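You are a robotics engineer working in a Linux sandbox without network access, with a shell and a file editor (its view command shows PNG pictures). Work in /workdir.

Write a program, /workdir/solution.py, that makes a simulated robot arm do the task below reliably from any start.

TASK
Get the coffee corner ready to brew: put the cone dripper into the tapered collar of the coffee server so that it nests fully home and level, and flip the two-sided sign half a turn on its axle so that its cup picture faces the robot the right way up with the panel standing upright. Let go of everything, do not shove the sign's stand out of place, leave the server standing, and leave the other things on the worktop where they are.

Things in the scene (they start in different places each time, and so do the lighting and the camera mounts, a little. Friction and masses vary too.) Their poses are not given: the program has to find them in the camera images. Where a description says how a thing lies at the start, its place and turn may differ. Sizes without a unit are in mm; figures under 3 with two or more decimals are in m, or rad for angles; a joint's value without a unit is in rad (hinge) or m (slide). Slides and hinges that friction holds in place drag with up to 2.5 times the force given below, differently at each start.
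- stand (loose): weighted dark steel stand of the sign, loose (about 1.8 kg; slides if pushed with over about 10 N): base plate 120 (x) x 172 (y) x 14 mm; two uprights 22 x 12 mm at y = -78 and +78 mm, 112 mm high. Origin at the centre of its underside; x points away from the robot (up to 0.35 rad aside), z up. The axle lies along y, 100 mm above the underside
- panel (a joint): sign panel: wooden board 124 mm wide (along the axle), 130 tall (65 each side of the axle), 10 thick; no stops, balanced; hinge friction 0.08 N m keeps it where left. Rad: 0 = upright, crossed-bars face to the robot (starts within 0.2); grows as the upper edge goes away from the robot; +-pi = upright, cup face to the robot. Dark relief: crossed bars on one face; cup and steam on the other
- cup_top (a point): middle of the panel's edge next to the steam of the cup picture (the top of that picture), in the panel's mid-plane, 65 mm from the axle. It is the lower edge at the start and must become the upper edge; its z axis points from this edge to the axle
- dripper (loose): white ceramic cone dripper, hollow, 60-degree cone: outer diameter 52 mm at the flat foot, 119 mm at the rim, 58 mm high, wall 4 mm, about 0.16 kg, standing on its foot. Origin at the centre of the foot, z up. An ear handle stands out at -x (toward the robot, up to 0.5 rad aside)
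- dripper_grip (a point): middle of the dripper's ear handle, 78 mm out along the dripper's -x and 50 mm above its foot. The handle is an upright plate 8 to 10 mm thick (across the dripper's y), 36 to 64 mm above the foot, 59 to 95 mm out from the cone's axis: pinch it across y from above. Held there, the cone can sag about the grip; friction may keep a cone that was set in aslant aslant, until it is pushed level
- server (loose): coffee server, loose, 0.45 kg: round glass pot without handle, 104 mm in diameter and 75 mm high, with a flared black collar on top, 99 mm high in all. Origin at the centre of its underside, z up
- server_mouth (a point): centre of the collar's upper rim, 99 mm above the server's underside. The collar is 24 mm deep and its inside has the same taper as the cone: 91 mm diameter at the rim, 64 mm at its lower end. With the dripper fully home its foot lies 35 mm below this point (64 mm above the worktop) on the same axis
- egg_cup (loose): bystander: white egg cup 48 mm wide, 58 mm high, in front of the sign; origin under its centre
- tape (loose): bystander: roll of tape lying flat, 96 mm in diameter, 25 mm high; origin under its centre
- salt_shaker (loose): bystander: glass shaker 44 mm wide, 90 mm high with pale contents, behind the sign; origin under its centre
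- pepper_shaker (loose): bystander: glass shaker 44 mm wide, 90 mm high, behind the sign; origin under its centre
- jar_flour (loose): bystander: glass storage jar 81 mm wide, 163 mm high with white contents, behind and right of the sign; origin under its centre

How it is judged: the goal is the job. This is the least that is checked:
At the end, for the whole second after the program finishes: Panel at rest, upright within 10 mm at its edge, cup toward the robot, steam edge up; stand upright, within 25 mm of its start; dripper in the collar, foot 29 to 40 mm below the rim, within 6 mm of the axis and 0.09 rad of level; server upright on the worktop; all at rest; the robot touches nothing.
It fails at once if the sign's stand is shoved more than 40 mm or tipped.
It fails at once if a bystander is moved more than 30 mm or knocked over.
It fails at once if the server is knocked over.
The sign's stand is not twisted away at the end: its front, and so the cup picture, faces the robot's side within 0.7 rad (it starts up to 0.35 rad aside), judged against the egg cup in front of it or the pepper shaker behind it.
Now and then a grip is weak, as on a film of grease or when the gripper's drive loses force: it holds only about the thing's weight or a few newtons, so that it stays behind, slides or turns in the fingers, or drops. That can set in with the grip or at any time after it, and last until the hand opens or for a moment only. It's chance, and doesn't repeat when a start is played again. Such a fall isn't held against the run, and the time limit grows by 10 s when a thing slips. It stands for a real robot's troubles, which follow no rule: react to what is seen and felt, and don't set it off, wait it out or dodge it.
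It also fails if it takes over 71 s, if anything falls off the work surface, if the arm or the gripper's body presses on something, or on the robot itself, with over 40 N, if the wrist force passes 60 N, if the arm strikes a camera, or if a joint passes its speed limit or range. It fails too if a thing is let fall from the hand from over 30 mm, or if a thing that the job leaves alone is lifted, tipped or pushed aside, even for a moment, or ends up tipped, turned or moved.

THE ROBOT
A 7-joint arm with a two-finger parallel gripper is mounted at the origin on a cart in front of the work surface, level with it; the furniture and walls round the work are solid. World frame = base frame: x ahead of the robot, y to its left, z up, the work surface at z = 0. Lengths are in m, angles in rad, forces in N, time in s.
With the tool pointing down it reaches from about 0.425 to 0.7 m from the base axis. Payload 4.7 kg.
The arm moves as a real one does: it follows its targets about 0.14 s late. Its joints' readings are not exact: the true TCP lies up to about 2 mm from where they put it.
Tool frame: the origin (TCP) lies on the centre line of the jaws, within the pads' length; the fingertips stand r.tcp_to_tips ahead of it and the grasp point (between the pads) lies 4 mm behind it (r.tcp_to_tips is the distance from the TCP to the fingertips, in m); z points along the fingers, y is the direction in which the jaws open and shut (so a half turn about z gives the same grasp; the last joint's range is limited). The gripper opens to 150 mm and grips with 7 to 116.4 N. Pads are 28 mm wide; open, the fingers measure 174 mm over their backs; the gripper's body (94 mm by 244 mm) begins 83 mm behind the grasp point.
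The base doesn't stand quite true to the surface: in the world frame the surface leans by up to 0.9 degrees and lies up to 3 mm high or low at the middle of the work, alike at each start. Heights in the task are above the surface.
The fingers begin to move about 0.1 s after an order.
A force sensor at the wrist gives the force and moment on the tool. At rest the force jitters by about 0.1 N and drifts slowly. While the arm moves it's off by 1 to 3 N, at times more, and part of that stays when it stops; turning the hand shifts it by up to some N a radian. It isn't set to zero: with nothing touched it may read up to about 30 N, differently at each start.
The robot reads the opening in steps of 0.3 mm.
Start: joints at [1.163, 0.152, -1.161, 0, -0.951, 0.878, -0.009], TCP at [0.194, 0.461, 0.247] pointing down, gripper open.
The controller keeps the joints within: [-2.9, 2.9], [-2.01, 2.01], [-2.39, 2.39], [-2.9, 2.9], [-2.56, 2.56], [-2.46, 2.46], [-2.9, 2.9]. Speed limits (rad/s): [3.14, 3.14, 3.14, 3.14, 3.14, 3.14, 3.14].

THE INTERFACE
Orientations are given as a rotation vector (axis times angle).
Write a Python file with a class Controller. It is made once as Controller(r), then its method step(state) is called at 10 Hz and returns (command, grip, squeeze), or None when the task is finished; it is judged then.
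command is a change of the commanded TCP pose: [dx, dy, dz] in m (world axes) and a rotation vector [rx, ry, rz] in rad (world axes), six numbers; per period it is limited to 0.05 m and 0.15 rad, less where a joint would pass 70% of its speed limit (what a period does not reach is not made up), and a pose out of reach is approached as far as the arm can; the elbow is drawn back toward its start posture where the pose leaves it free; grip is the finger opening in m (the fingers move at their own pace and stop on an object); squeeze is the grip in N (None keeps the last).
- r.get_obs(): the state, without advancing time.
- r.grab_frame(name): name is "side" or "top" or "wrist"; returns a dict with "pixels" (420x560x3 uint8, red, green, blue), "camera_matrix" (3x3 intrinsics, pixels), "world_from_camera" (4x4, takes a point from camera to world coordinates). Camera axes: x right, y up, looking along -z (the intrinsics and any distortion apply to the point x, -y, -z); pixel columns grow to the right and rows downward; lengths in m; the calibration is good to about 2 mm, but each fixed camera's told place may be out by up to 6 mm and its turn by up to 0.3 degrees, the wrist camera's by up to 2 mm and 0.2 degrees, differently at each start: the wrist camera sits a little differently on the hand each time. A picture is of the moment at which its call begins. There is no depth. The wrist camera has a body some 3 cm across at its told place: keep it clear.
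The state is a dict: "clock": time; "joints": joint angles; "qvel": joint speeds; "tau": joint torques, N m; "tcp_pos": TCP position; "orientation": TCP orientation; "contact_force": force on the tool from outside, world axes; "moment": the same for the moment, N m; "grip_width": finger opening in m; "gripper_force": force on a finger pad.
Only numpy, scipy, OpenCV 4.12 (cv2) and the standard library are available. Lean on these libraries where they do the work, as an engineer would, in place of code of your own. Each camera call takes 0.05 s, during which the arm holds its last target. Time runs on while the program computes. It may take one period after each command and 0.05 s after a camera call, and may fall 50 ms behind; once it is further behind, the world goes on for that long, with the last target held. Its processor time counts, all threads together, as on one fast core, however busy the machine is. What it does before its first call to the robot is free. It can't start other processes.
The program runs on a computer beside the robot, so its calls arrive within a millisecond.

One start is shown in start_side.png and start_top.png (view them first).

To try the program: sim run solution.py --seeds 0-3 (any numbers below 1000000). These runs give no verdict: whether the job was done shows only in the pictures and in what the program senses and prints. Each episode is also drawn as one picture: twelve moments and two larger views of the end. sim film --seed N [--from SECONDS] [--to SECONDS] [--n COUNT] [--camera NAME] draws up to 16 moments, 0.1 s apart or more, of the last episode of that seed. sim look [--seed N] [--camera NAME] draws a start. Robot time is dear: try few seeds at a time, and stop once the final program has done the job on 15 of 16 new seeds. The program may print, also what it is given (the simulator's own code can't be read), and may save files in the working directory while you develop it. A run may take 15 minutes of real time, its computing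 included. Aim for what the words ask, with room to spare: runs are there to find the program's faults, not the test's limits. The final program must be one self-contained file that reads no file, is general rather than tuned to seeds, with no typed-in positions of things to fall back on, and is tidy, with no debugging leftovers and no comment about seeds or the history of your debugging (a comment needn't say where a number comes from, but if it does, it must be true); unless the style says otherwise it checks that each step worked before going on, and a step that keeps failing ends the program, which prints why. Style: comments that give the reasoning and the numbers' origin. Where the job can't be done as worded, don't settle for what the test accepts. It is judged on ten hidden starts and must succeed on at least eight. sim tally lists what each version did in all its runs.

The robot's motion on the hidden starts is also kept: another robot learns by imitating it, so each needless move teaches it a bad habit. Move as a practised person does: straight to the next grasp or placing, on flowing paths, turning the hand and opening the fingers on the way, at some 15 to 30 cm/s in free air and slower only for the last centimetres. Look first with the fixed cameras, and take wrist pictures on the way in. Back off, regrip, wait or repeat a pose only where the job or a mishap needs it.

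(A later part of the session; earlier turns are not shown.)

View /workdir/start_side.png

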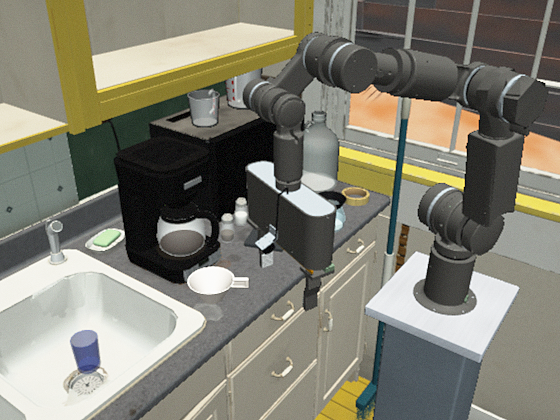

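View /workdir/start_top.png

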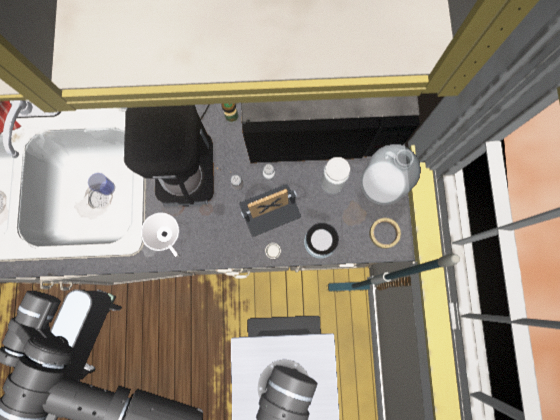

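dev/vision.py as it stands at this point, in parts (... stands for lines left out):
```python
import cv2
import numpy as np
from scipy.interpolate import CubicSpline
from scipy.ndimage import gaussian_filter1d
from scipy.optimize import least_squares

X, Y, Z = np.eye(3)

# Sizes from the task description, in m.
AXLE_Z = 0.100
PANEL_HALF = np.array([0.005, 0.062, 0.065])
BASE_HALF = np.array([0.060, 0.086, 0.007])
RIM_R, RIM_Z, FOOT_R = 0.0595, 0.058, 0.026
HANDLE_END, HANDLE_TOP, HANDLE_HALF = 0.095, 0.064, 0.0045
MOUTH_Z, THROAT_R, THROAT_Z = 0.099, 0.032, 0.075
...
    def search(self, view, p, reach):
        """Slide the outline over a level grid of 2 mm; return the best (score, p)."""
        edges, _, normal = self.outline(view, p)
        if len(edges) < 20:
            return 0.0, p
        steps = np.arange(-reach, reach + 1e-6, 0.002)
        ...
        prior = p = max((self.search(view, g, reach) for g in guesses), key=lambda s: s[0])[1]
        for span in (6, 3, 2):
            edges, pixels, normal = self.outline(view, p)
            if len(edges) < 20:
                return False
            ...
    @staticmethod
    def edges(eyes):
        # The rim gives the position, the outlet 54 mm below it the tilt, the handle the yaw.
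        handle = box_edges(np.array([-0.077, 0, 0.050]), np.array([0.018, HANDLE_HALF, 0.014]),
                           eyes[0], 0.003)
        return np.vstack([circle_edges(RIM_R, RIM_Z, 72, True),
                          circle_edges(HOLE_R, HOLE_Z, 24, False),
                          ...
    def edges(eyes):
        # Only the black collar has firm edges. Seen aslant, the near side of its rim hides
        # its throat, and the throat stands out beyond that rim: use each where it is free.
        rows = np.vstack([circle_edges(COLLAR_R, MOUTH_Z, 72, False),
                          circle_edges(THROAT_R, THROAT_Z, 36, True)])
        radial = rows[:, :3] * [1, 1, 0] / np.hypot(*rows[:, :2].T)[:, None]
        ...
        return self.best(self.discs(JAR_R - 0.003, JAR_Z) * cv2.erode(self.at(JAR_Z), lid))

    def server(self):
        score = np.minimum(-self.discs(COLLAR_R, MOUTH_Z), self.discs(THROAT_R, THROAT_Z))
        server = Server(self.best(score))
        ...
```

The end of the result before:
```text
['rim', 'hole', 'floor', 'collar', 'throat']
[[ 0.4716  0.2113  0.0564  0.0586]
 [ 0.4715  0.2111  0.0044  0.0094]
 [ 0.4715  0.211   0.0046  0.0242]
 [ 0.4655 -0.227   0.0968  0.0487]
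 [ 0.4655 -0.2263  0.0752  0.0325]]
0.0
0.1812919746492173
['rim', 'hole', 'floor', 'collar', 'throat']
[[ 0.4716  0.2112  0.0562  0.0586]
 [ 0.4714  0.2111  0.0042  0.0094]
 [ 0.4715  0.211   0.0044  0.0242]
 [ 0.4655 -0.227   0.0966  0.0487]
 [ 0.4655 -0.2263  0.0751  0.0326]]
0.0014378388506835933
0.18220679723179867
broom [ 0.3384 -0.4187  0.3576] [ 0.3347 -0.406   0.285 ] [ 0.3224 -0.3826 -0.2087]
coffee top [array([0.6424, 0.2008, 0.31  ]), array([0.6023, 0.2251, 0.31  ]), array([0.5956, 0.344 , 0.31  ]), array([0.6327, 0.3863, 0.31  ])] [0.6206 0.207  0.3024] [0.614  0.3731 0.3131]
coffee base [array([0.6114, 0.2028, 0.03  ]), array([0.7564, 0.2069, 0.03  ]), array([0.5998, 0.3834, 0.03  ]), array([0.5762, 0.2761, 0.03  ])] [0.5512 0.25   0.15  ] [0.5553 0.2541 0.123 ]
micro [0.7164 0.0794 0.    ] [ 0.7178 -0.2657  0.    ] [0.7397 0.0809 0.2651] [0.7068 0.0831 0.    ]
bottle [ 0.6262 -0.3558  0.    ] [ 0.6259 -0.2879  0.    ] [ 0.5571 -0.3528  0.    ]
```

```bash
cd /workdir/dev; python3 - <<'E'
s=open('vision.py').read()
s=s.replace("from scipy.interpolate import CubicSpline\n","from scipy.interpolate import make_interp_spline\n")
s=s.replace("from scipy.optimize import least_squares\n","from scipy.optimize import least_squares\nfrom scipy.spatial.transform import Rotation\n")
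a=s.index("RIM_R, RIM_Z, FOOT_R");b=s.index("# -----")
s=s[:a]+'''FOOT_R = 0.026
HANDLE_CENTRE, HANDLE_HALF = np.array([-0.077, 0, 0.050]), np.array([0.018, 0.0045, 0.014])
SERVER_R, SERVER_TOP = 0.052, 0.099
HOME_Z = 0.064                          # the seated dripper's foot above the server's underside
JAR_R, JAR_Z = 0.0405, 0.163
# Circles as they show in the pictures (radius, height), triangulated from wrist views.
RIM_R, RIM_Z = 0.0586, 0.0565           # outside of the dripper's rim
HOLE_R, HOLE_Z = 0.0094, 0.0045         # dark outlet in the dripper's floor
COLLAR_R, COLLAR_Z = 0.0487, 0.097      # outside of the collar's rim
THROAT_R, THROAT_Z = 0.0325, 0.075      # inside of the collar's lower end


'''+s[b:]
s=s.replace("COLLAR_R, MOUTH_Z","COLLAR_R, COLLAR_Z")
s=s.replace('''box_edges(np.array([-0.077, 0, 0.050]), np.array([0.018, HANDLE_HALF, 0.014]),
                           eyes[0], 0.003)''','box_edges(HANDLE_CENTRE, HANDLE_HALF, eyes[0], 0.003)')
s=s.replace("len(edges) < 20","len(edges) < self.MIN_POINTS")
s=s.replace("speckle\n","speckle\n    MIN_POINTS = 45     # with less of an outline in view, its size and place get confused\n")
open('vision.py','w').write(s)
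E
cat > head.py <<'E'
"""Coffee corner: flip the sign, then nest the dripper in the server.

The top camera finds the things, and wrist pictures taken on the way in refine them. The shut
fingers turn the sign in one half-circle stroke: behind the upper edge, forward and down, and
under the axle. The dripper is pinched by its handle, watched in the hand while it is carried,
and lowered until the wrist feels the collar. The sign comes first because the wide hand ends
its stroke low: it passes over the bare server, but would not over the dripper on top of it.
"""
E
cat > motion.py <<'E'

# ---------------------------------------------------------------- planning
# A hand pose is q = x, y, z of the TCP, yaw, lean. The hand's own frame has z up the fingers
# and x toward its camera, so it is the world's frame when the hand points down with the camera
# away from the robot. A positive lean tips the top of the hand back toward the robot.

TOOL_FROM_HAND = np.diag([-1.0, 1, -1])
PAD_HALF = 0.014            # half the fingers' width
GRASP_Z = 0.004             # the grasp point lies this far behind the TCP
TRAVEL_Z = 0.125            # lowest point under way: clears the shakers (90 mm) and the server
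MARGIN = 0.022              # room to keep: the top camera's error (up to 13 mm) and then some
TRAVEL_SPEED, ACCELERATION = 0.27, 0.7
# Lengths that make turns comparable with shifts: at travel speed the hand turns 1.1 rad/s.
METRIC = np.array([1, 1, 1, 0.25, 0.25])

# Keep-out zones of the kitchen's fixed fittings, triangulated from the fixed cameras. Like all
# obstacles they are upright rounded prisms: x, y, yaw, half sizes of the core, rounding, top.
FITTINGS = [
    (0.720, 0.295, 0, 0.105, 0.065, 0.030, 0.315),      # coffee machine
    (0.590, 0.265, 0, 0.020, 0.005, 0.022, 0.165),      # handle of its carafe
    (0.900, -0.170, 0, 0.190, 0.255, 0.000, 0.290),     # microwave
    (0.620, -0.350, 0, 0.000, 0.000, 0.075, 0.280),     # demijohn
    (0.332, -0.400, 0, 0.000, 0.005, 0.014, 0.380),     # broom
]


def hand_spheres():
    """Spheres (x, y, z, radius) that cover the hand.

    Of its 94 mm thickness the body takes 63; the rest is a bracket on the camera's side.
    """
    lower_edge = [(x, y, 0.087, 0) for x in (-0.031, 0, 0.031)
                  for y in np.linspace(-0.122, 0.122, 11)]
    body = [(0, y, z, 0.034) for y in np.linspace(-0.09, 0.09, 5) for z in (0.12, 0.17, 0.22)]
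    fingers = [(0, y, z, PAD_HALF) for y in (-0.02, 0.02) for z in (0.006, 0.035, 0.065)]
    bracket_and_camera = [(0.048, 0, 0.105, 0.018), (0.075, 0, 0.196, 0.022)]
    return np.array(lower_edge + body + bracket_and_camera), np.array(fingers)


BODY, FINGERS = hand_spheres()
DRIPPER_HULL = np.vstack([circle_edges(RIM_R, RIM_Z, 16, True),
                          circle_edges(FOOT_R, 0, 8, True)])[:, :3]


def hand_frame(q):
    return pose(rot(q[3] * Z) @ rot(-q[4] * Y), q[:3])


def raised(q, height):
    return q + np.r_[0, 0, max(height, 0), 0, 0]


def clearance(poses, spheres, obstacles):
    """For each hand pose, the least distance from the spheres to the obstacles."""
    turns = Rotation.from_euler("ZY", poses[:, 3:] * [1, -1]).as_matrix()
    px, py, pz = (turns @ spheres[:, :3].T + poses[:, :3, None]).astype(np.float32).swapaxes(0, 1)
    least = np.inf
    for x, y, yaw, half_x, half_y, rounding, top in np.float32(obstacles):
        dx = abs((px - x) * np.cos(yaw) + (py - y) * np.sin(yaw)) - half_x
        dy = abs((py - y) * np.cos(yaw) - (px - x) * np.sin(yaw)) - half_y
        beside = (np.sqrt(dx.clip(0) ** 2 + dy.clip(0) ** 2) + np.maximum(dx, dy).clip(None, 0)
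                  - rounding)
        least = np.minimum(least, np.maximum(beside, pz - top))
    return (least - spheres[:, 3]).min(1)


def roomiest(options, effort, spheres, obstacles):
    """Index of the option (a list of hand poses) with the least effort that keeps the margin.

    Where none keeps it, the heavy weight on missing room picks the one that comes nearest.
    """
    options = np.array(options)
    room = clearance(options.reshape(-1, 5), spheres, obstacles).reshape(len(options), -1)
    missing = (MARGIN - room).clip(0)
    return np.argmin(np.array(effort) + 20 * (missing.max(1) + missing.mean(1)))


def distances(path):
    return np.r_[0, np.cumsum(np.linalg.norm(np.diff(path, axis=0) * METRIC, axis=1) + 1e-9)]


def rounded(corners, blend=0.025):
    """A path through the corners, in steps of about 2 mm, with the corners rounded off."""
    along = distances(corners)
    count = int(along[-1] / 0.002) + 3
    path = make_interp_spline(along, corners, k=1)(np.linspace(0, along[-1], count))
    # Mirroring the path through its ends keeps the smoothing from moving them.
    pad = int(4 * blend / 0.002) + 2
    path = np.pad(path, ((pad, pad), (0, 0)), "reflect", reflect_type="odd")
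    return gaussian_filter1d(path, blend / 0.002, axis=0)[pad:-pad]


def route(lead_out, lead_in, spheres, obstacles):
    """Join two lists of poses by the shortest arc, bowed up or toward the robot, that is clear."""
    share = np.linspace(0, 1, 19)[1:-1, None]
    line = lead_out[-1] + share * (lead_in[0] - lead_out[-1])
    bow = 1 - abs(2 * share - 1) ** 3
    arcs = [line + bow * [-back, 0, up, 0, 0]
            for back in (0, 0.025, 0.05) for up in (0, 0.02, 0.04, 0.06, 0.08, 0.11)]
    lengths = [distances([lead_out[-1], *arc, lead_in[0]])[-1] for arc in arcs]
    return rounded([*lead_out, *arcs[roomiest(arcs, lengths, spheres, obstacles)], *lead_in])


def timed(path, speed, arrival_speed):
    """Time a path from rest to rest; return its pose as a function of time, and its duration."""
    along = distances(path)
    heading = np.gradient(path * METRIC, along, axis=0)
    bend = np.linalg.norm(np.gradient(heading, along, axis=0), axis=1)
    limit = np.minimum(speed ** 2, ACCELERATION / (bend + 1e-6))
    limit[along > along[-1] - 0.012] = min(speed, arrival_speed) ** 2
    limit[[0, -1]] = 0
    # v^2 may change by at most 2 a s on the way to or from any of these limits.
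    pace = np.sqrt((limit + 2 * ACCELERATION * abs(along[:, None] - along)).min(1))
    times = np.r_[0, np.cumsum(2 * np.diff(along) / (pace[1:] + pace[:-1]))]
    return make_interp_spline(times, path, k=1), times[-1]


# -------------------------------------------------------------- controller

# The commanded start pose, from the robot's description (the first readings sag below it).
START = np.array([0.194, 0.461, 0.247, 1.172, 0.0])
PERIOD = 0.1
ATTEMPTS = 4
# At the stroke's end the fingertips are under the axle and the panel's other half stands above
# them. This lean keeps the bracket 13 mm from that half and the body 115 mm above the worktop.
STROKE_LEAN = 0.55
UPRIGHT = 0.06              # rad, 4 mm at the panel's edge where 10 mm are allowed
HANDLE_OPENING = 0.045      # 17 mm to spare on each side of the handle
FIRM = 90.0                 # N: the cone's weight, 80 mm from the pads, twists it in the grip


class Failure(Exception):
    """A step that cannot be done, or keeps failing."""


class Controller:
    def __init__(self, r):
        cv2.setNumThreads(1)
        self.r = r
        self.q = START                      # the commanded hand pose
        self.sent = hand_frame(START)       # the same, as the robot has it so far
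        self.opening, self.squeeze = 0.0, 20.0
        self.held = None                    # the dripper's frame in the hand's while it is held
        self.script = self.run()

    def step(self, state):
        self.state = state
        try:
            next(self.script)
        except StopIteration:
            return None
        except Failure as failure:
            print(f"Stopped: {failure}.")
            return None
        last, self.sent = self.sent, hand_frame(self.q)
        turn = Rotation.from_matrix(self.sent[:3, :3] @ last[:3, :3].T).as_rotvec()
        return np.r_[self.sent[:3, 3] - last[:3, 3], turn], self.opening, self.squeeze

    def run(self):
        """The whole job. Each yield in it, or in what it calls, ends one control period."""
        plan = Plan(View(self.r.grab_frame("top")))
        self.sign, self.dripper, self.server = plan.sign(), plan.dripper(), plan.server()
        self.jar = plan.jar()
        for name in ("sign", "dripper", "server"):
            if getattr(self, name) is None:
                raise Failure(f"the top camera does not show the {name}")
        yield from self.flip_sign()
        yield from self.nest_dripper()
        print("Done: the sign is flipped and the dripper sits level in the server.")

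    # Sensing

    def hand(self):
        """The hand's frame as measured."""
        return pose(rot(self.state["orientation"]) @ TOOL_FROM_HAND, self.state["tcp_pos"])

    def wrist_view(self):
        return View(self.r.grab_frame("wrist"), on_wrist=True)

    def obstacles(self, with_sign=True):
        """All that is taller than the travel height, and the server."""
        found = [*FITTINGS, (*self.jar[:2], 0, 0, 0, JAR_R, JAR_Z),
                 (*self.server.p[:2], 0, 0, 0, SERVER_R, SERVER_TOP)]
        if with_sign:
            x, y, _, yaw, turn = self.sign.p
            thickness = PANEL_HALF[0] + PANEL_HALF[2] * abs(np.sin(turn))
            found += [(x, y, yaw, thickness, PANEL_HALF[1], 0, AXLE_Z + PANEL_HALF[2]),
                      (x, y, yaw, 0.011, BASE_HALF[1], 0, 0.112)]       # the uprights
        return found

    # Moving

    def move(self, path, speed=TRAVEL_SPEED, arrival_speed=0.08, watch=None, goal=None):
        """Follow a path; return False if watch(seconds left) asked for a stop.

        goal() gives the end pose as now known; a change of it is eased in on the way.
        """
        pose_at, duration = timed(path, speed, arrival_speed)
        time, clock, shift = 0.0, self.state["clock"] - PERIOD, np.zeros(5)
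        while time < duration:
            if watch and watch(duration - time):
                return False
            # A picture lengthens its period by half; making that up keeps the pace even.
            last, clock = clock, self.r.get_obs()["clock"]
            tick = min(np.clip(clock - last, PERIOD, 1.5 * PERIOD), duration - time)
            if goal:
                shift += (goal() - path[-1] - shift) * tick / min(0.35, duration - time)
            time += tick + 1e-9
            self.q = pose_at(time) + shift
            yield
        return True

    def settle(self):
        """Let the arm, which runs 0.14 s late, arrive."""
        for _ in range(5):
            if abs(self.state["qvel"]).max() < 0.04:
                return
            yield

    # The sign

    def stroke_pose(self, turn, aside):
        """The hand pose at which the shut fingers hold the panel at this turn."""
        outward = rot(-turn * Y) @ Z        # along the pushed half, away from the axle
        normal = rot(-turn * Y) @ X         # out of its cup face
        fingers = rot(-STROKE_LEAN * Y)
        if turn < STROKE_LEAN:
            # The fingers' flank, 15 mm above the tips, lies on the panel's edge.
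            tips = (PANEL_HALF[2] * outward + PANEL_HALF[0] * normal
                    + fingers @ [PAD_HALF, 0, -0.015])
        else:
            # A corner of the tips lies on the face: first the outer, then the inner one. The
            # tips creep outward meanwhile so that the lever stays over 40 mm, where the
            # stiffest hinge (0.2 N m) takes 5 N, half of what shifts the stand.
            slant = turn - STROKE_LEAN
            radius = np.interp(slant, [0, np.pi / 2, np.pi], [0.050, 0.056, 0.052])
            tips = radius * outward + (PANEL_HALF[0] + PAD_HALF * abs(np.cos(slant))) * normal
        tcp = tips + self.r.tcp_to_tips * fingers[:, 2] + [0, aside, AXLE_Z]
        return np.r_[apply(Sign.frames(self.sign.p)[0], tcp), self.sign.p[3], STROKE_LEAN]

    def stroke(self, start, end, aside, count=60):
        return np.array([self.stroke_pose(t, aside) for t in np.linspace(start, end, count)])

    def flip_sign(self):
        # Push the panel off its middle if that is what keeps the wide hand clear.
        asides = np.linspace(-0.036, 0.036, 9)
        strokes = [self.stroke(-0.3, np.pi, aside, 10) for aside in asides]
        aside = asides[roomiest(strokes, abs(asides), BODY, self.obstacles(with_sign=False))]

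        def hook():
            return self.stroke_pose(self.sign.p[4] - 0.14, aside)   # 9 mm behind the edge

        looks = [0.7, 1.1, 1.6]

        def look(left):
            if looks and left < looks[-1]:
                looks.pop()
                view = self.wrist_view()
                self.sign.fit(view, [0.01, 0.01, 0.003, 0.05, 0.1], 0.016)
                self.server.fit(view, [0.01, 0.01, 0.003], 0.016)

        above = hook() + np.r_[0.06 * hand_frame(hook())[:3, 2], 0, 0]
        path = route([self.q], [above, hook()], np.vstack([BODY, FINGERS]), self.obstacles())
        yield from self.move(path, watch=look, goal=hook)
        yield from self.move(rounded(self.stroke(self.sign.p[4] - 0.14, np.pi, aside), 0.004), 0.12, 0.05)
        yield from self.settle()
        self.sign.p[4] = np.pi
        self.sign.fit(self.wrist_view(), [0.002, 0.002, 0.001, 0.02, 0.1], 0.004,
                      [np.r_[self.sign.p[:4], np.pi + d] for d in np.arange(-.3, .31, .04)])

    # The dripper

    def grasp_pose(self, lean):
        # 2 mm further out than the handle's middle leaves 7 mm between the pads and the rim.
        point = apply(Dripper.frames(self.dripper.p)[0], [-0.080, 0, 0.050])
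        q = np.r_[point, self.dripper.p[3], lean]
        return q - np.r_[GRASP_Z * hand_frame(q)[:3, 2], 0, 0]

    def place_pose(self, foot, yaw):
        """The hand pose that puts the held dripper level with its foot at this point."""
        q = np.r_[0, 0, 0, yaw, np.arctan2(self.held[0, 2], self.held[2, 2])]
        return np.r_[foot - apply(hand_frame(q), self.held[:3, 3]), q[3:]]

    def track(self, view):
        frame = self.hand() @ self.held
        self.dripper.p = np.r_[frame[:3, 3], Rotation.from_matrix(frame[:3, :3]).as_euler("ZYX")]
        if not self.dripper.fit(view, [0.005, 0.005, 0.005, 0.001, 0.1, 0.03], 0.002):
            return False
        self.held = np.linalg.inv(self.hand()) @ Dripper.frames(self.dripper.p)[0]
        return True

    def nest_dripper(self):
        leans = np.arange(-0.4, 0.61, 0.1)
        options = [[raised(self.grasp_pose(lean), up) for up in (0, 0.04, 0.08)] for lean in leans]
        lean = leans[roomiest(options, 0.1 * abs(leans), BODY, self.obstacles())]
        grasp = self.grasp_pose(lean)
        up = hand_frame(self.q)[:3, 2]
        out = self.q + np.r_[up * (TRAVEL_Z + 0.015 - self.q[2]) / up[2], 0, 0]
        path = route([self.q, out], [raised(grasp, TRAVEL_Z + 0.015 - grasp[2]), grasp],
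                     np.vstack([BODY, FINGERS]), self.obstacles())
        looks = [0.6, 0.9, 1.2, 1.5]

        def look(left):
            if self.q[2] > TRAVEL_Z - 0.02:
                self.opening = HANDLE_OPENING
            if looks and left < looks[-1]:
                looks.pop()
                self.dripper.fit(self.wrist_view(), [0.01, 0.01, 0.003, 0.05, 0.01, 0.01], 0.016)

        yield from self.move(path, watch=look, goal=lambda: self.grasp_pose(lean))
        self.opening, self.squeeze = 0.0, FIRM
        for _ in range(10):
            yield
            if self.state["grip_width"] < 0.013 and self.state["gripper_force"] > FIRM / 2:
                break
        self.held = np.linalg.inv(self.hand()) @ Dripper.frames(self.dripper.p)[0]
        self.track(self.wrist_view())

        def seat(yaw):
            return self.place_pose(self.server.p + (HOME_Z + 0.002) * Z, yaw)

        yaws = np.arange(-0.9, 0.91, 0.1)
        options = [[raised(seat(yaw), up) for up in (0, 0.06)] for yaw in yaws]
        yaw = yaws[roomiest(options, 0.1 * abs(yaws - self.q[3]) + .1 * yaws ** 2, BODY, self.obstacles())]
        load = np.c_[apply(self.held, DRIPPER_HULL), np.zeros(len(DRIPPER_HULL))]
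        path = route([self.q, raised(self.q, TRAVEL_Z)], [raised(seat(yaw), TRAVEL_Z + 0.01 - HOME_Z), seat(yaw)],
                     np.vstack([BODY, FINGERS, load]), self.obstacles())
        count = 0

        def carry(left):
            nonlocal count
            count += 1
            if count % 2 == 0:
                view = self.wrist_view()
                self.track(view)
                view.hide(apply(self.hand() @ self.held, DRIPPER_HULL * [1.1, 1.1, 1]))
                self.server.fit(view, [0.01, 0.01, 0.002], 0.016)

        yield from self.move(path, arrival_speed=0.04, watch=carry, goal=lambda: seat(yaw))
        free = self.state["contact_force"][2]
        for _ in range(12):
            self.q = self.q - np.r_[0.0008 * Z, 0, 0]
            yield
            if self.state["contact_force"][2] - free > 4:
                break
        self.track(self.wrist_view())
        self.opening = HANDLE_OPENING
        while self.state["grip_width"] < 0.02:
            yield
        self.dripper.fit(self.wrist_view(), [0.005, 0.005, 0.005, 0.001, 0.1, 0.1], 0.004)
        yield from self.move(rounded([self.q, raised(self.q, 0.06)]))
        self.dripper.fit(self.wrist_view(), [0.005, 0.005, 0.005, 0.001, 0.1, 0.1], 0.004)
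E
cat > dbg.py <<'E'

# ---- development harness only
import pickle, time as _t, os
np.set_printoptions(precision=4,suppress=True,linewidth=170)
_C=Controller; _fit=Thing.fit; _L=dict(log=[],frames=[],fits=[])
def _f(s,view,*a,**k):
    s.support=-1;ok=_fit(s,view,*a,**k)
    _L['fits'].append((_L['frames'][-1][1],len(_L['frames'])-1,type(s).__name__,bool(ok),s.support,s.p.copy()));return ok
Thing.fit=_f
class _R:
    def __init__(s,r): s.r=r; s.tcp_to_tips=r.tcp_to_tips; s.get_obs=r.get_obs
    def grab_frame(s,n):
        t=s.r.get_obs()['clock'];f=s.r.grab_frame(n);_L['frames'].append((n,t,f));return f
class Controller(_C):
    def __init__(s,r):
        for v in _L.values(): v.clear()
        super().__init__(_R(r))
    def tamper(s,out): return out
    def step(s,st):
        out=None
        try:
            out=super().step(st)
            if out is not None: out=s.tamper(out)
        finally:
            g=s.script;n=''
            while g is not None: n+=g.gi_code.co_name+'/';g=g.gi_yieldfrom
            _L['log'].append((st,s.q.copy(),out and out[1:],None if s.held is None else s.held.copy(),n[4:]))
            if out is None:
                n='/workdir/data/r%d.pkl'%(_t.time_ns()//1000%10**8);pickle.dump(_L,open(n,'wb'));print(n)
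        return out
E
cat > build.sh <<'E'
cd /workdir/dev; cat head.py vision.py motion.py > ../solution.py; cat ../solution.py dbg.py > debug.py
E
cat > show.py <<'E'
import sys;sys.path.insert(0,'/workdir')
from u import *
import solution as S
L=pickle.load(open(sys.argv[1],'rb'));mode=sys.argv[2]
t0,t1=(float(sys.argv[3]),float(sys.argv[4])) if len(sys.argv)>3 else (0,99)
if 'f' in mode:
    for t,i,n,ok,sup,p in L['fits']:
        if t0<=t<=t1 and (sup>=0 or ok):
            v=S.View(L['frames'][i][2],L['frames'][i][0]=='wrist');print('%.2f'%t,n,ok,'%.2f'%sup,len(getattr(S,n)(p).outline(v,p)[0]),p)
if 'l' in mode:
    f0=L['log'][3][0]['contact_force']
    for st,q,o,h,n in L['log']:
        if t0<=st['clock']<=t1: print('%.2f'%st['clock'],q.round(3),st['tcp_pos'],(st['contact_force']-f0).round(1),'%.4f %.0f'%(st['grip_width'],st['gripper_force']),'' if h is None else (h[:3,3]*1000).round(1).tolist()+[round(float(np.arctan2(h[0,2],h[2,2])),3)],n[-22:])
if 'i' in mode:
    ims=[]
    for i,(n,t,f) in enumerate(L['frames']):
        if not t0<=t<=t1: continue
        im=f['pixels'][...,::-1].copy();v=S.View(f,n=='wrist')
        for _,j,nm,ok,sup,p in L['fits']:
            if j==i:
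                for u in getattr(S,nm)(p).outline(v,p)[1]: cv2.circle(im,tuple(u.round().astype(int)),1,(0,255,0) if ok else (0,0,255),-1)
        im=im[:300];cv2.putText(im,'%.2f'%t,(5,290),0,.6,(0,255,255));ims.append(im)
    if len(ims)>20: ims=[ims[int(k)] for k in np.linspace(0,len(ims)-1,20)]
    while len(ims)%4: ims.append(ims[0]*0)
    cv2.imwrite('/workdir/m.png',cv2.resize(np.vstack([np.hstack(ims[i:i+4]) for i in range(0,len(ims),4)]),None,fx=.85,fy=.85,interpolation=3))
E
sh build.sh; cd ..; sim run dev/debug.py --seeds 0; python3 dev/show.py $(ls -t data/r*.pkl|head -1) fli
```

View /workdir/m.png

```text
seed 0: ran (14.52 s, 0.32 s of it while the program computed)
  peaks (forces smoothed over 0.04 s; joint_speed as a share of its limit): {'wrist_N': 9.36, 'joint_speed': 0.42}
  printed:
    Done: the sign is flipped and the dripper sits level in the server.
    /workdir/data/r14421461.pkl
seed 0 drawn, picture: /workdir/pics/film_4_0.png
1 run
0.00 Sign True 0.97 158 [ 0.5748  0.0223 -0.0002 -0.3485 -0.1121]
0.00 Dripper True 0.99 119 [ 0.48    0.2122  0.0003 -0.2102 -0.0028  0.0329]
0.00 Server True 1.00 108 [ 0.4701 -0.2282 -0.0001]
2.07 Sign True 0.88 105 [ 0.5712  0.02   -0.0086 -0.3329 -0.1132]
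2.62 Sign True 0.85 130 [ 0.5696  0.0228 -0.0071 -0.3304 -0.1129]
2.97 Sign True 0.74 47 [ 0.5698  0.0228 -0.0074 -0.3218 -0.094 ]
5.92 Sign True 0.74 101 [ 0.5696  0.0227 -0.0072 -0.3321  3.0804]
7.62 Dripper True 1.00 56 [ 0.4723  0.2112 -0.0007 -0.2103 -0.0037 -0.001 ]
8.67 Dripper True 1.00 65 [ 0.4726  0.2111 -0.001  -0.2103 -0.0008  0.0005]
8.82 Dripper True 1.00 65 [ 0.4726  0.2111 -0.0009 -0.2107 -0.0008  0.0005]
9.07 Dripper True 1.00 65 [ 0.4653  0.2067  0.0164 -0.2105  0.0189 -0.0117]
9.32 Dripper True 1.00 65 [ 0.4704  0.2095  0.0757 -0.2106  0.0072 -0.0025]
9.57 Dripper True 1.00 65 [ 0.4726  0.1977  0.1142 -0.1977 -0.0023  0.0056]
9.82 Dripper True 1.00 65 [ 0.4771  0.1448  0.1302 -0.203  -0.0085  0.0096]
10.07 Dripper True 0.95 65 [ 0.4733  0.0787  0.1319 -0.1957 -0.0015  0.0047]
10.32 Dripper True 0.98 65 [ 0.4725  0.0106  0.1337 -0.1965 -0.0015  0.0028]
10.57 Dripper True 1.00 65 [ 0.4703 -0.0567  0.134  -0.1953  0.0008  0.0013]
10.57 Server True 1.00 82 [ 0.4657 -0.2263 -0.0007]
10.82 Dripper True 0.91 65 [ 0.4663 -0.122   0.1339 -0.1937  0.0066  0.0018]
10.82 Server True 0.95 108 [ 0.4656 -0.2263 -0.0001]
11.07 Dripper True 1.00 65 [ 0.4647 -0.1824  0.134  -0.1898  0.0071  0.0073]
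11.32 Dripper True 0.98 65 [ 0.465  -0.2211  0.12   -0.2013 -0.0014  0.0022]
11.57 Dripper True 0.95 65 [ 0.4654 -0.2263  0.0843 -0.2037  0.0005  0.0022]
11.82 Dripper True 1.00 65 [ 0.4657 -0.2262  0.0703 -0.2017  0.0008  0.003 ]
12.27 Dripper True 1.00 65 [ 0.4661 -0.2267  0.0653 -0.2027 -0.004   0.0014]
12.52 Dripper True 1.00 65 [ 0.4669 -0.2269  0.0654 -0.2027 -0.0139  0.0027]
13.17 Dripper True 1.00 74 [ 0.4669 -0.2266  0.0654 -0.2027 -0.0151  0.002 ]
0.00 [0.198 0.456 0.247 1.155 0.006] [0.1928 0.4564 0.2374] [ 6.3 -4.8 -3.6] 0.1498 0  flip_sign/move/
0.47 [0.206 0.447 0.246 1.125 0.017] [0.1931 0.4566 0.238 ] [ 5.7 -4.3 -1.8] 0.1498 0  flip_sign/move/
0.57 [0.217 0.434 0.245 1.08  0.033] [0.1944 0.4558 0.2405] [ 6.4 -3.4 -1.4] 0.1363 0  flip_sign/move/
0.67 [0.232 0.418 0.244 1.024 0.054] [0.1974 0.4523 0.2425] [0. 0. 0.] 0.1153 0  flip_sign/move/
0.77 [0.246 0.401 0.243 0.966 0.074] [0.2107 0.4402 0.2431] [ 5.4 -4.2  1. ] 0.0936 0  flip_sign/move/
0.87 [0.261 0.385 0.241 0.909 0.095] [0.2235 0.4249 0.2424] [ 6.5 -4.2 -1.1] 0.0715 0  flip_sign/move/
0.97 [0.275 0.368 0.24  0.851 0.116] [0.2364 0.4058 0.2412] [ 5.4 -6.2 -1.9] 0.0495 0  flip_sign/move/
1.07 [0.29  0.351 0.239 0.793 0.137] [0.2512 0.3899 0.2401] [ 7.1 -3.1 -0.3] 0.0275 0  flip_sign/move/
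1.17 [0.305 0.335 0.238 0.736 0.158] [0.2658 0.3733 0.2389] [ 7.9 -4.8 -1. ] 0.0064 0  flip_sign/move/
1.27 [0.319 0.318 0.236 0.678 0.179] [0.2804 0.3568 0.2376] [ 7.3 -4.5 -0.3] 0.0007 0  flip_sign/move/
1.37 [0.334 0.301 0.235 0.62  0.2  ] [0.295  0.3403 0.2364] [ 7.7 -3.2 -0.8] 0.0003 0  flip_sign/move/
1.47 [0.349 0.284 0.234 0.563 0.22 ] [0.3095 0.3237 0.235 ] [ 8.2 -5.1 -0.3] 0.0003 0  flip_sign/move/
1.57 [0.363 0.268 0.233 0.505 0.241] [0.3235 0.3067 0.2335] [ 7.6 -5.1  0.1] 0.0003 0  flip_sign/move/
1.67 [0.378 0.251 0.231 0.447 0.262] [0.3372 0.2895 0.2317] [ 9.1 -5.9  0.3] 0.0003 0  flip_sign/move/
1.77 [0.392 0.234 0.23  0.39  0.283] [0.3514 0.2728 0.2302] [ 8.2 -4.  -0.6] 0.0003 0  flip_sign/move/
1.87 [0.407 0.218 0.229 0.332 0.304] [0.366  0.2565 0.2289] [ 9.2 -5.9  0.3] 0.0003 0  flip_sign/move/
1.97 [0.422 0.201 0.228 0.275 0.325] [0.3806 0.24   0.2275] [ 9.7 -6.7  0.1] 0.0003 0  flip_sign/move/
2.07 [0.442 0.175 0.222 0.195 0.356] [0.3952 0.2236 0.2261] [ 9.1 -6.7  0. ] 0.0003 0  flip_sign/move/
2.22 [0.456 0.158 0.219 0.14  0.377] [0.4163 0.1997 0.2244] [ 8.1 -7.   1.6] 0.0003 0  flip_sign/move/
2.32 [0.471 0.141 0.217 0.084 0.398] [0.4311 0.183  0.221 ] [ 8.5 -4.9  1.9] 0.0003 0  flip_sign/move/
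2.42 [0.485 0.124 0.215 0.027 0.418] [0.446  0.1641 0.2174] [ 9.6 -6.5  0.4] 0.0003 0  flip_sign/move/
2.52 [ 0.499  0.108  0.213 -0.029  0.439] [0.4607 0.1457 0.2161] [ 8.5 -7.4  0.1] 0.0003 0  flip_sign/move/
2.62 [ 0.52   0.084  0.212 -0.114  0.471] [0.4758 0.1279 0.2155] [ 9.4 -7.4  0.9] 0.0003 0  flip_sign/move/
2.77 [ 0.535  0.067  0.21  -0.17   0.491] [0.4944 0.1064 0.2133] [ 9.1 -5.9  0.3] 0.0003 0  flip_sign/move/
2.87 [ 0.549  0.051  0.209 -0.227  0.512] [0.5096 0.094  0.2119] [ 9.6 -7.9  1.3] 0.0003 0  flip_sign/move/
2.97 [ 0.569  0.031  0.203 -0.293  0.537] [0.5247 0.0764 0.2099] [10.1 -7.5  2.4] 0.0003 0  flip_sign/move/
3.12 [ 0.579  0.023  0.194 -0.313  0.545] [0.542  0.0498 0.205 ] [ 8.1 -8.5  2. ] 0.0003 0  flip_sign/move/
3.22 [ 0.59   0.017  0.18  -0.322  0.549] [0.5555 0.0342 0.1986] [ 9.2 -9.6  1.5] 0.0003 0  flip_sign/move/
3.32 [ 0.596  0.014  0.168 -0.323  0.55 ] [0.5684 0.0233 0.1913] [  9.8 -10.5   1.8] 0.0003 0  flip_sign/move/
3.42 [ 0.601  0.013  0.161 -0.323  0.55 ] [0.5814 0.017  0.1823] [ 8.4 -9.3  1.5] 0.0003 0  flip_sign/move/
3.52 [ 0.603  0.012  0.157 -0.322  0.55 ] [0.5924 0.014  0.1737] [10.9 -8.2  1.1] 0.0003 0  flip_sign/move/
3.62 [ 0.604  0.012  0.156 -0.322  0.55 ] [0.5977 0.0122 0.1647] [ 9.3 -8.9 -0.1] 0.0003 0  flip_sign/move/
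3.72 [ 0.6    0.013  0.157 -0.322  0.55 ] [0.6012 0.0114 0.1589] [ 9.6 -8.7  0.7] 0.0003 0  flip_sign/move/
3.82 [ 0.591  0.016  0.159 -0.322  0.55 ] [0.6025 0.0114 0.1567] [10.2 -8.5  1. ] 0.0003 0  flip_sign/move/
3.92 [ 0.579  0.02   0.159 -0.322  0.55 ] [0.6008 0.0109 0.1548] [11.5 -9.5  0.2] 0.0003 0  flip_sign/move/
4.02 [ 0.568  0.023  0.157 -0.322  0.55 ] [0.5952 0.0134 0.1565] [11.5 -8.9  1.9] 0.0003 1  flip_sign/move/
4.12 [ 0.557  0.027  0.153 -0.322  0.55 ] [0.5845 0.0172 0.1573] [ 11.6 -10.1   1.1] 0.0003 1  flip_sign/move/
4.22 [ 0.547  0.031  0.149 -0.322  0.55 ] [0.5732 0.0214 0.1565] [ 11.5 -10.1   1.9] 0.0003 1  flip_sign/move/
4.32 [ 0.536  0.034  0.144 -0.322  0.55 ] [0.5619 0.0254 0.1536] [11.6 -9.2  0.9] 0.0003 1  flip_sign/move/
4.42 [ 0.528  0.037  0.136 -0.322  0.55 ] [0.5514 0.0293 0.1505] [11.7 -9.5  1.5] 0.0003 1  flip_sign/move/
4.52 [ 0.521  0.039  0.127 -0.322  0.55 ] [0.5417 0.033  0.1463] [12.2 -9.5  1.8] 0.0003 1  flip_sign/move/
4.62 [ 0.516  0.041  0.116 -0.322  0.55 ] [0.5328 0.0362 0.1397] [11.7 -9.6  2.7] 0.0003 1  flip_sign/move/
4.72 [ 0.514  0.042  0.104 -0.322  0.55 ] [0.5252 0.0387 0.131 ] [11.4 -9.2  3.4] 0.0003 1  flip_sign/move/
4.82 [ 0.514  0.042  0.092 -0.322  0.55 ] [0.5185 0.0399 0.12  ] [10.8 -8.7  3.1] 0.0003 1  flip_sign/move/
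4.92 [ 0.516  0.041  0.081 -0.322  0.55 ] [0.5146 0.0405 0.109 ] [ 9.8 -8.8  3.4] 0.0003 1  flip_sign/move/
5.02 [ 0.521  0.039  0.07  -0.322  0.55 ] [0.5146 0.0408 0.0984] [10.1 -9.   3.7] 0.0003 1  flip_sign/move/
5.12 [ 0.528  0.037  0.06  -0.322  0.55 ] [0.5153 0.041  0.0863] [ 7.9 -8.7  3.2] 0.0003 1  flip_sign/move/
5.22 [ 0.536  0.034  0.053 -0.322  0.55 ] [0.5192 0.0402 0.0753] [  9.1 -10.3   4.8] 0.0003 1  flip_sign/move/
5.32 [ 0.541  0.032  0.05  -0.322  0.55 ] [0.5253 0.0384 0.0656] [ 8.8 -9.5  4.5] 0.0003 1  flip_sign/move/
5.42 [ 0.546  0.031  0.048 -0.322  0.55 ] [0.5305 0.0363 0.0551] [ 8.8 -6.9  3.2] 0.0003 1  flip_sign/move/
5.52 [ 0.549  0.03   0.046 -0.322  0.55 ] [0.5326 0.0335 0.0466] [ 7.3 -8.2  3.4] 0.0003 1  flip_sign/move/
5.62 [ 0.55   0.029  0.046 -0.322  0.55 ] [0.5376 0.0316 0.0438] [ 7.1 -7.6  2.1] 0.0003 1  flip_sign/move/
5.72 [ 0.55   0.029  0.046 -0.322  0.55 ] [0.5424 0.03   0.0427] [ 7.7 -7.9 -0.1] 0.0003 1  flip_sign/settle/
5.82 [ 0.55   0.029  0.046 -0.322  0.55 ] [0.5451 0.0291 0.0425] [ 7.  -7.8 -0.9] 0.0003 1  flip_sign/settle/
5.92 [ 0.546  0.031  0.053 -0.322  0.55 ] [0.5471 0.0287 0.0435] [ 7.1 -8.4 -0.6] 0.0003 1  nest_dripper/move/
6.07 [ 0.539  0.033  0.065 -0.322  0.55 ] [0.5483 0.0287 0.0444] [ 6.6 -8.2 -0.8] 0.0003 1  nest_dripper/move/
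6.17 [ 0.528  0.037  0.083 -0.322  0.55 ] [0.5485 0.0289 0.0496] [ 8.3 -9.1 -1.1] 0.0003 1  nest_dripper/move/
6.27 [ 0.515  0.041  0.105 -0.322  0.549] [0.5453 0.0308 0.0629] [ 9.  -8.6  1. ] 0.0003 0  nest_dripper/move/
6.37 [ 0.504  0.047  0.123 -0.32   0.541] [0.536  0.0337 0.0787] [ 9.2 -9.3  0.1] 0.0003 0  nest_dripper/move/
6.47 [ 0.495  0.055  0.133 -0.316  0.523] [0.5251 0.0382 0.0992] [ 8.4 -9.3  1.7] 0.0003 0  nest_dripper/move/
6.57 [ 0.486  0.067  0.138 -0.31   0.489] [0.5143 0.044  0.1181] [ 7.8 -9.7  2.3] 0.0003 0  nest_dripper/move/
6.67 [ 0.476  0.085  0.14  -0.299  0.436] [0.5042 0.0514 0.1308] [ 9.9 -9.3  2.2] 0.0139 0  nest_dripper/move/
6.77 [ 0.46   0.115  0.14  -0.28   0.345] [0.4946 0.0621 0.1379] [10.  -9.3  0.1] 0.0349 0  nest_dripper/move/
6.92 [ 0.45   0.134  0.14  -0.268  0.285] [0.4827 0.0834 0.1443] [ 8.3 -9.7  2.6] 0.0444 0  nest_dripper/move/
7.02 [ 0.435  0.164  0.14  -0.25   0.195] [0.4714 0.1031 0.1439] [ 8.8 -8.1  1.3] 0.0451 0  nest_dripper/move/
7.17 [ 0.424  0.183  0.14  -0.238  0.134] [0.4571 0.1328 0.1444] [ 9.  -7.9  2.5] 0.0451 0  nest_dripper/move/
7.27 [ 0.415  0.202  0.139 -0.226  0.079] [0.4463 0.1534 0.1437] [ 9.1 -7.6  0.1] 0.0451 0  nest_dripper/move/
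7.37 [ 0.406  0.219  0.132 -0.216  0.026] [0.4359 0.1745 0.1435] [10.3 -7.8  0.6] 0.0451 0  nest_dripper/move/
7.52 [ 0.403  0.224  0.121 -0.212  0.009] [0.4232 0.1994 0.1419] [ 9.  -8.7  0.9] 0.0451 0  nest_dripper/move/
7.62 [ 0.398  0.227  0.09  -0.21   0.   ] [0.4168 0.2132 0.1367] [10.1 -7.1 -0. ] 0.0451 0  nest_dripper/move/
7.77 [ 0.397  0.228  0.071 -0.21   0.   ] [0.4071 0.2239 0.1232] [ 7.9 -8.   1.3] 0.0451 0  nest_dripper/move/
7.87 [ 0.396  0.228  0.058 -0.21   0.   ] [0.4072 0.2294 0.1047] [10.6 -7.2 -0.5] 0.0451 0  nest_dripper/move/
7.97 [ 0.395  0.228  0.05  -0.21   0.   ] [0.4037 0.2299 0.0837] [ 9.7 -7.8 -1. ] 0.0451 0  nest_dripper/move/
8.07 [ 0.394  0.228  0.046 -0.21   0.   ] [0.3999 0.2292 0.0675] [ 9.2 -7.3 -1.6] 0.0451 0  nest_dripper/move/
8.17 [ 0.394  0.228  0.045 -0.21  -0.   ] [0.3972 0.2284 0.0561] [ 8.9 -8.2 -1.2] 0.0451 0  nest_dripper/move/
8.27 [ 0.394  0.228  0.045 -0.21  -0.   ] [0.3956 0.2281 0.0492] [ 9.8 -8.  -1.5] 0.0451 0  nest_dripper/
8.37 [ 0.394  0.228  0.045 -0.21  -0.   ] [0.3948 0.228  0.0464] [ 9.5 -8.6 -0.9] 0.0451 0  nest_dripper/
8.47 [ 0.394  0.228  0.045 -0.21  -0.   ] [0.3947 0.228  0.0455] [ 9.5 -8.2 -0.5] 0.0315 0  nest_dripper/
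8.57 [ 0.394  0.228  0.045 -0.21  -0.   ] [0.3945 0.2279 0.0451] [ 9.7 -8.1 -0.7] 0.0105 0  nest_dripper/
8.67 [ 0.394  0.228  0.053 -0.21  -0.   ] [0.3944 0.2278 0.0451] [ 9.5 -8.3  0.6] 0.0095 90 [80.0, -0.1, -46.1, -0.0] nest_dripper/move/
8.82 [ 0.394  0.228  0.077 -0.21  -0.   ] [0.3944 0.2278 0.0451] [ 9.1 -8.   1.1] 0.0095 90 [80.0, -0.1, -46.0, -0.0] nest_dripper/move/
8.97 [ 0.394  0.228  0.101 -0.21  -0.   ] [0.3933 0.2272 0.0466] [10.8 -7.8 -5.6] 0.0095 90 [80.0, -0.1, -46.0, -0.0] nest_dripper/move/
9.07 [ 0.394  0.227  0.138 -0.21   0.002] [0.3881 0.2239 0.0638] [  6.2 -10.8  -3.6] 0.0095 90 [79.8, -0.1, -46.3, 0.005] nest_dripper/move/
9.22 [ 0.394  0.222  0.155 -0.21   0.003] [0.3952 0.2278 0.0958] [10.8 -8.4 -6.1] 0.0095 90 [79.8, -0.1, -46.3, 0.005] nest_dripper/move/
9.32 [ 0.394  0.206  0.167 -0.21   0.003] [0.3925 0.2262 0.1222] [10.  -8.3 -0.7] 0.0095 90 [79.8, -0.0, -46.2, 0.004] nest_dripper/move/
9.47 [ 0.394  0.186  0.171 -0.209  0.003] [0.3927 0.2249 0.1493] [10.4 -7.9 -1.8] 0.0095 90 [79.8, -0.0, -46.2, 0.004] nest_dripper/move/
9.57 [ 0.393  0.146  0.172 -0.208  0.003] [0.394  0.2132 0.16  ] [11.  -7.8 -0.8] 0.0095 90 [79.9, -0.0, -46.2, 0.003] nest_dripper/move/
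9.72 [ 0.393  0.119  0.173 -0.208  0.003] [0.3945 0.187  0.1716] [ 9.6 -7.6 -2.2] 0.0095 90 [79.9, -0.0, -46.2, 0.003] nest_dripper/move/
9.82 [ 0.393  0.078  0.174 -0.207  0.004] [0.3983 0.1606 0.1754] [11.4 -8.1 -1.9] 0.0095 90 [79.8, -0.0, -46.2, 0.004] nest_dripper/move/
9.97 [ 0.393  0.051  0.175 -0.206  0.004] [0.3951 0.1165 0.1767] [ 8.4 -9.7 -2.7] 0.0095 90 [79.8, -0.0, -46.2, 0.004] nest_dripper/move/
10.07 [ 0.393  0.011  0.176 -0.205  0.003] [0.3947 0.094  0.1778] [ 9.9 -5.3 -3. ] 0.0095 90 [79.9, 0.0, -46.3, 0.003] nest_dripper/move/
10.22 [ 0.393 -0.016  0.177 -0.205  0.003] [0.3943 0.0494 0.1789] [ 8.8 -9.6 -2. ] 0.0095 90 [79.9, 0.0, -46.3, 0.003] nest_dripper/move/
10.32 [ 0.392 -0.057  0.178 -0.204  0.003] [0.394  0.0261 0.1798] [ 9.8 -9.4 -2.4] 0.0095 90 [79.9, -0.1, -46.3, 0.002] nest_dripper/move/
10.47 [ 0.392 -0.084  0.179 -0.203  0.002] [ 0.3936 -0.0178  0.1806] [10.3 -9.4 -1.5] 0.0095 90 [79.9, -0.1, -46.3, 0.002] nest_dripper/move/
10.57 [ 0.39  -0.123  0.18  -0.202  0.003] [ 0.3919 -0.0412  0.1801] [  9.4 -11.   -1.9] 0.0095 90 [79.8, -0.1, -46.2, 0.003] nest_dripper/move/
10.72 [ 0.389 -0.15   0.181 -0.201  0.003] [ 0.3875 -0.0843  0.18  ] [ 7.2 -9.8  0.2] 0.0095 90 [79.8, -0.1, -46.2, 0.003] nest_dripper/move/
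10.82 [ 0.388 -0.185  0.18  -0.201  0.003] [ 0.3881 -0.1068  0.1805] [  8.9 -11.   -2.5] 0.0095 90 [79.8, -0.1, -46.3, 0.003] nest_dripper/move/
10.97 [ 0.388 -0.198  0.175 -0.2    0.003] [ 0.3859 -0.1508  0.1815] [ 9.6 -9.5 -1.6] 0.0095 90 [79.8, -0.1, -46.3, 0.003] nest_dripper/move/
11.07 [ 0.388 -0.208  0.156 -0.2    0.004] [ 0.3864 -0.1678  0.1804] [12.4 -3.7 -2.3] 0.0095 90 [79.8, 0.3, -46.2, 0.005] nest_dripper/move/
11.22 [ 0.387 -0.21   0.138 -0.2    0.004] [ 0.384  -0.2011  0.1751] [ 8.7 -8.6 -1. ] 0.0095 90 [79.8, 0.3, -46.2, 0.005] nest_dripper/move/
11.32 [ 0.387 -0.21   0.124 -0.2    0.004] [ 0.3866 -0.2051  0.166 ] [  7.7 -10.7  -0. ] 0.0095 90 [79.8, 0.0, -46.3, 0.003] nest_dripper/move/
11.47 [ 0.387 -0.21   0.12  -0.2    0.004] [ 0.3888 -0.2125  0.1432] [  8.8 -10.7  -3.1] 0.0095 90 [79.8, 0.0, -46.3, 0.003] nest_dripper/move/
11.57 [ 0.387 -0.21   0.114 -0.2    0.003] [ 0.3871 -0.2103  0.1305] [ 9.6 -8.1 -4.1] 0.0095 90 [79.8, 0.1, -46.4, 0.003] nest_dripper/move/
11.72 [ 0.387 -0.21   0.112 -0.2    0.003] [ 0.3866 -0.21    0.121 ] [10.  -8.4 -1.6] 0.0095 90 [79.8, 0.1, -46.4, 0.003] nest_dripper/move/
11.82 [ 0.387 -0.21   0.112 -0.2    0.004] [ 0.3873 -0.2104  0.1164] [ 9.7 -8.5 -2.5] 0.0095 90 [79.8, 0.1, -46.3, 0.004] nest_dripper/move/
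11.97 [ 0.387 -0.21   0.111 -0.2    0.004] [ 0.3872 -0.2104  0.1124] [ 9.9 -8.3 -2.5] 0.0095 90 [79.8, 0.1, -46.3, 0.004] nest_dripper/
12.07 [ 0.387 -0.21   0.11  -0.2    0.004] [ 0.3874 -0.2105  0.1119] [ 9.7 -8.6 -1.8] 0.0095 90 [79.8, 0.1, -46.3, 0.004] nest_dripper/
12.17 [ 0.387 -0.21   0.11  -0.2    0.004] [ 0.3874 -0.2105  0.1114] [ 8.9 -8.2 -0.5] 0.0095 90 [79.8, 0.1, -46.3, 0.004] nest_dripper/
12.27 [ 0.387 -0.21   0.11  -0.2    0.004] [ 0.3874 -0.2107  0.1108] [ 7.8 -7.7  2.2] 0.0095 90 [80.0, 0.1, -45.9, 0.0] nest_dripper/
12.42 [ 0.387 -0.21   0.11  -0.2    0.004] [ 0.3878 -0.211   0.1104] [ 7.3 -7.3  4.6] 0.0095 90 [80.0, 0.1, -45.9, 0.0] nest_dripper/
12.52 [ 0.387 -0.21   0.117 -0.2    0.004] [ 0.3878 -0.211   0.1093] [ 9.7 -7.8 -1.2] 0.0231 0 [80.0, 0.1, -45.9, 0.0] nest_dripper/move/
12.67 [ 0.387 -0.21   0.131 -0.2    0.004] [ 0.3876 -0.2108  0.1092] [ 9.5 -8.  -0.6] 0.0437 0 [80.0, 0.1, -45.9, 0.0] nest_dripper/move/
12.77 [ 0.387 -0.21   0.149 -0.2    0.004] [ 0.3867 -0.2103  0.1101] [ 9.9 -8.1 -3. ] 0.0447 0 [80.0, 0.1, -45.9, 0.0] nest_dripper/move/
12.87 [ 0.387 -0.21   0.159 -0.2    0.004] [ 0.3847 -0.2092  0.1213] [ 8.1 -7.3 -1.6] 0.0451 0 [80.0, 0.1, -45.9, 0.0] nest_dripper/move/
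12.97 [ 0.387 -0.21   0.167 -0.2    0.004] [ 0.387  -0.2105  0.1389] [10.6 -8.4  1.3] 0.0451 0 [80.0, 0.1, -45.9, 0.0] nest_dripper/move/
13.07 [ 0.387 -0.21   0.17  -0.2    0.004] [ 0.3878 -0.211   0.1529] [10.3 -7.7  0.3] 0.0451 0 [80.0, 0.1, -45.9, 0.0] nest_dripper/move/
13.17 [ 0.387 -0.21   0.17  -0.2    0.004] [ 0.3877 -0.2109  0.1621] [ 9.5 -8.1  0.7] 0.0451 0 [80.0, 0.1, -45.9, 0.0]
```

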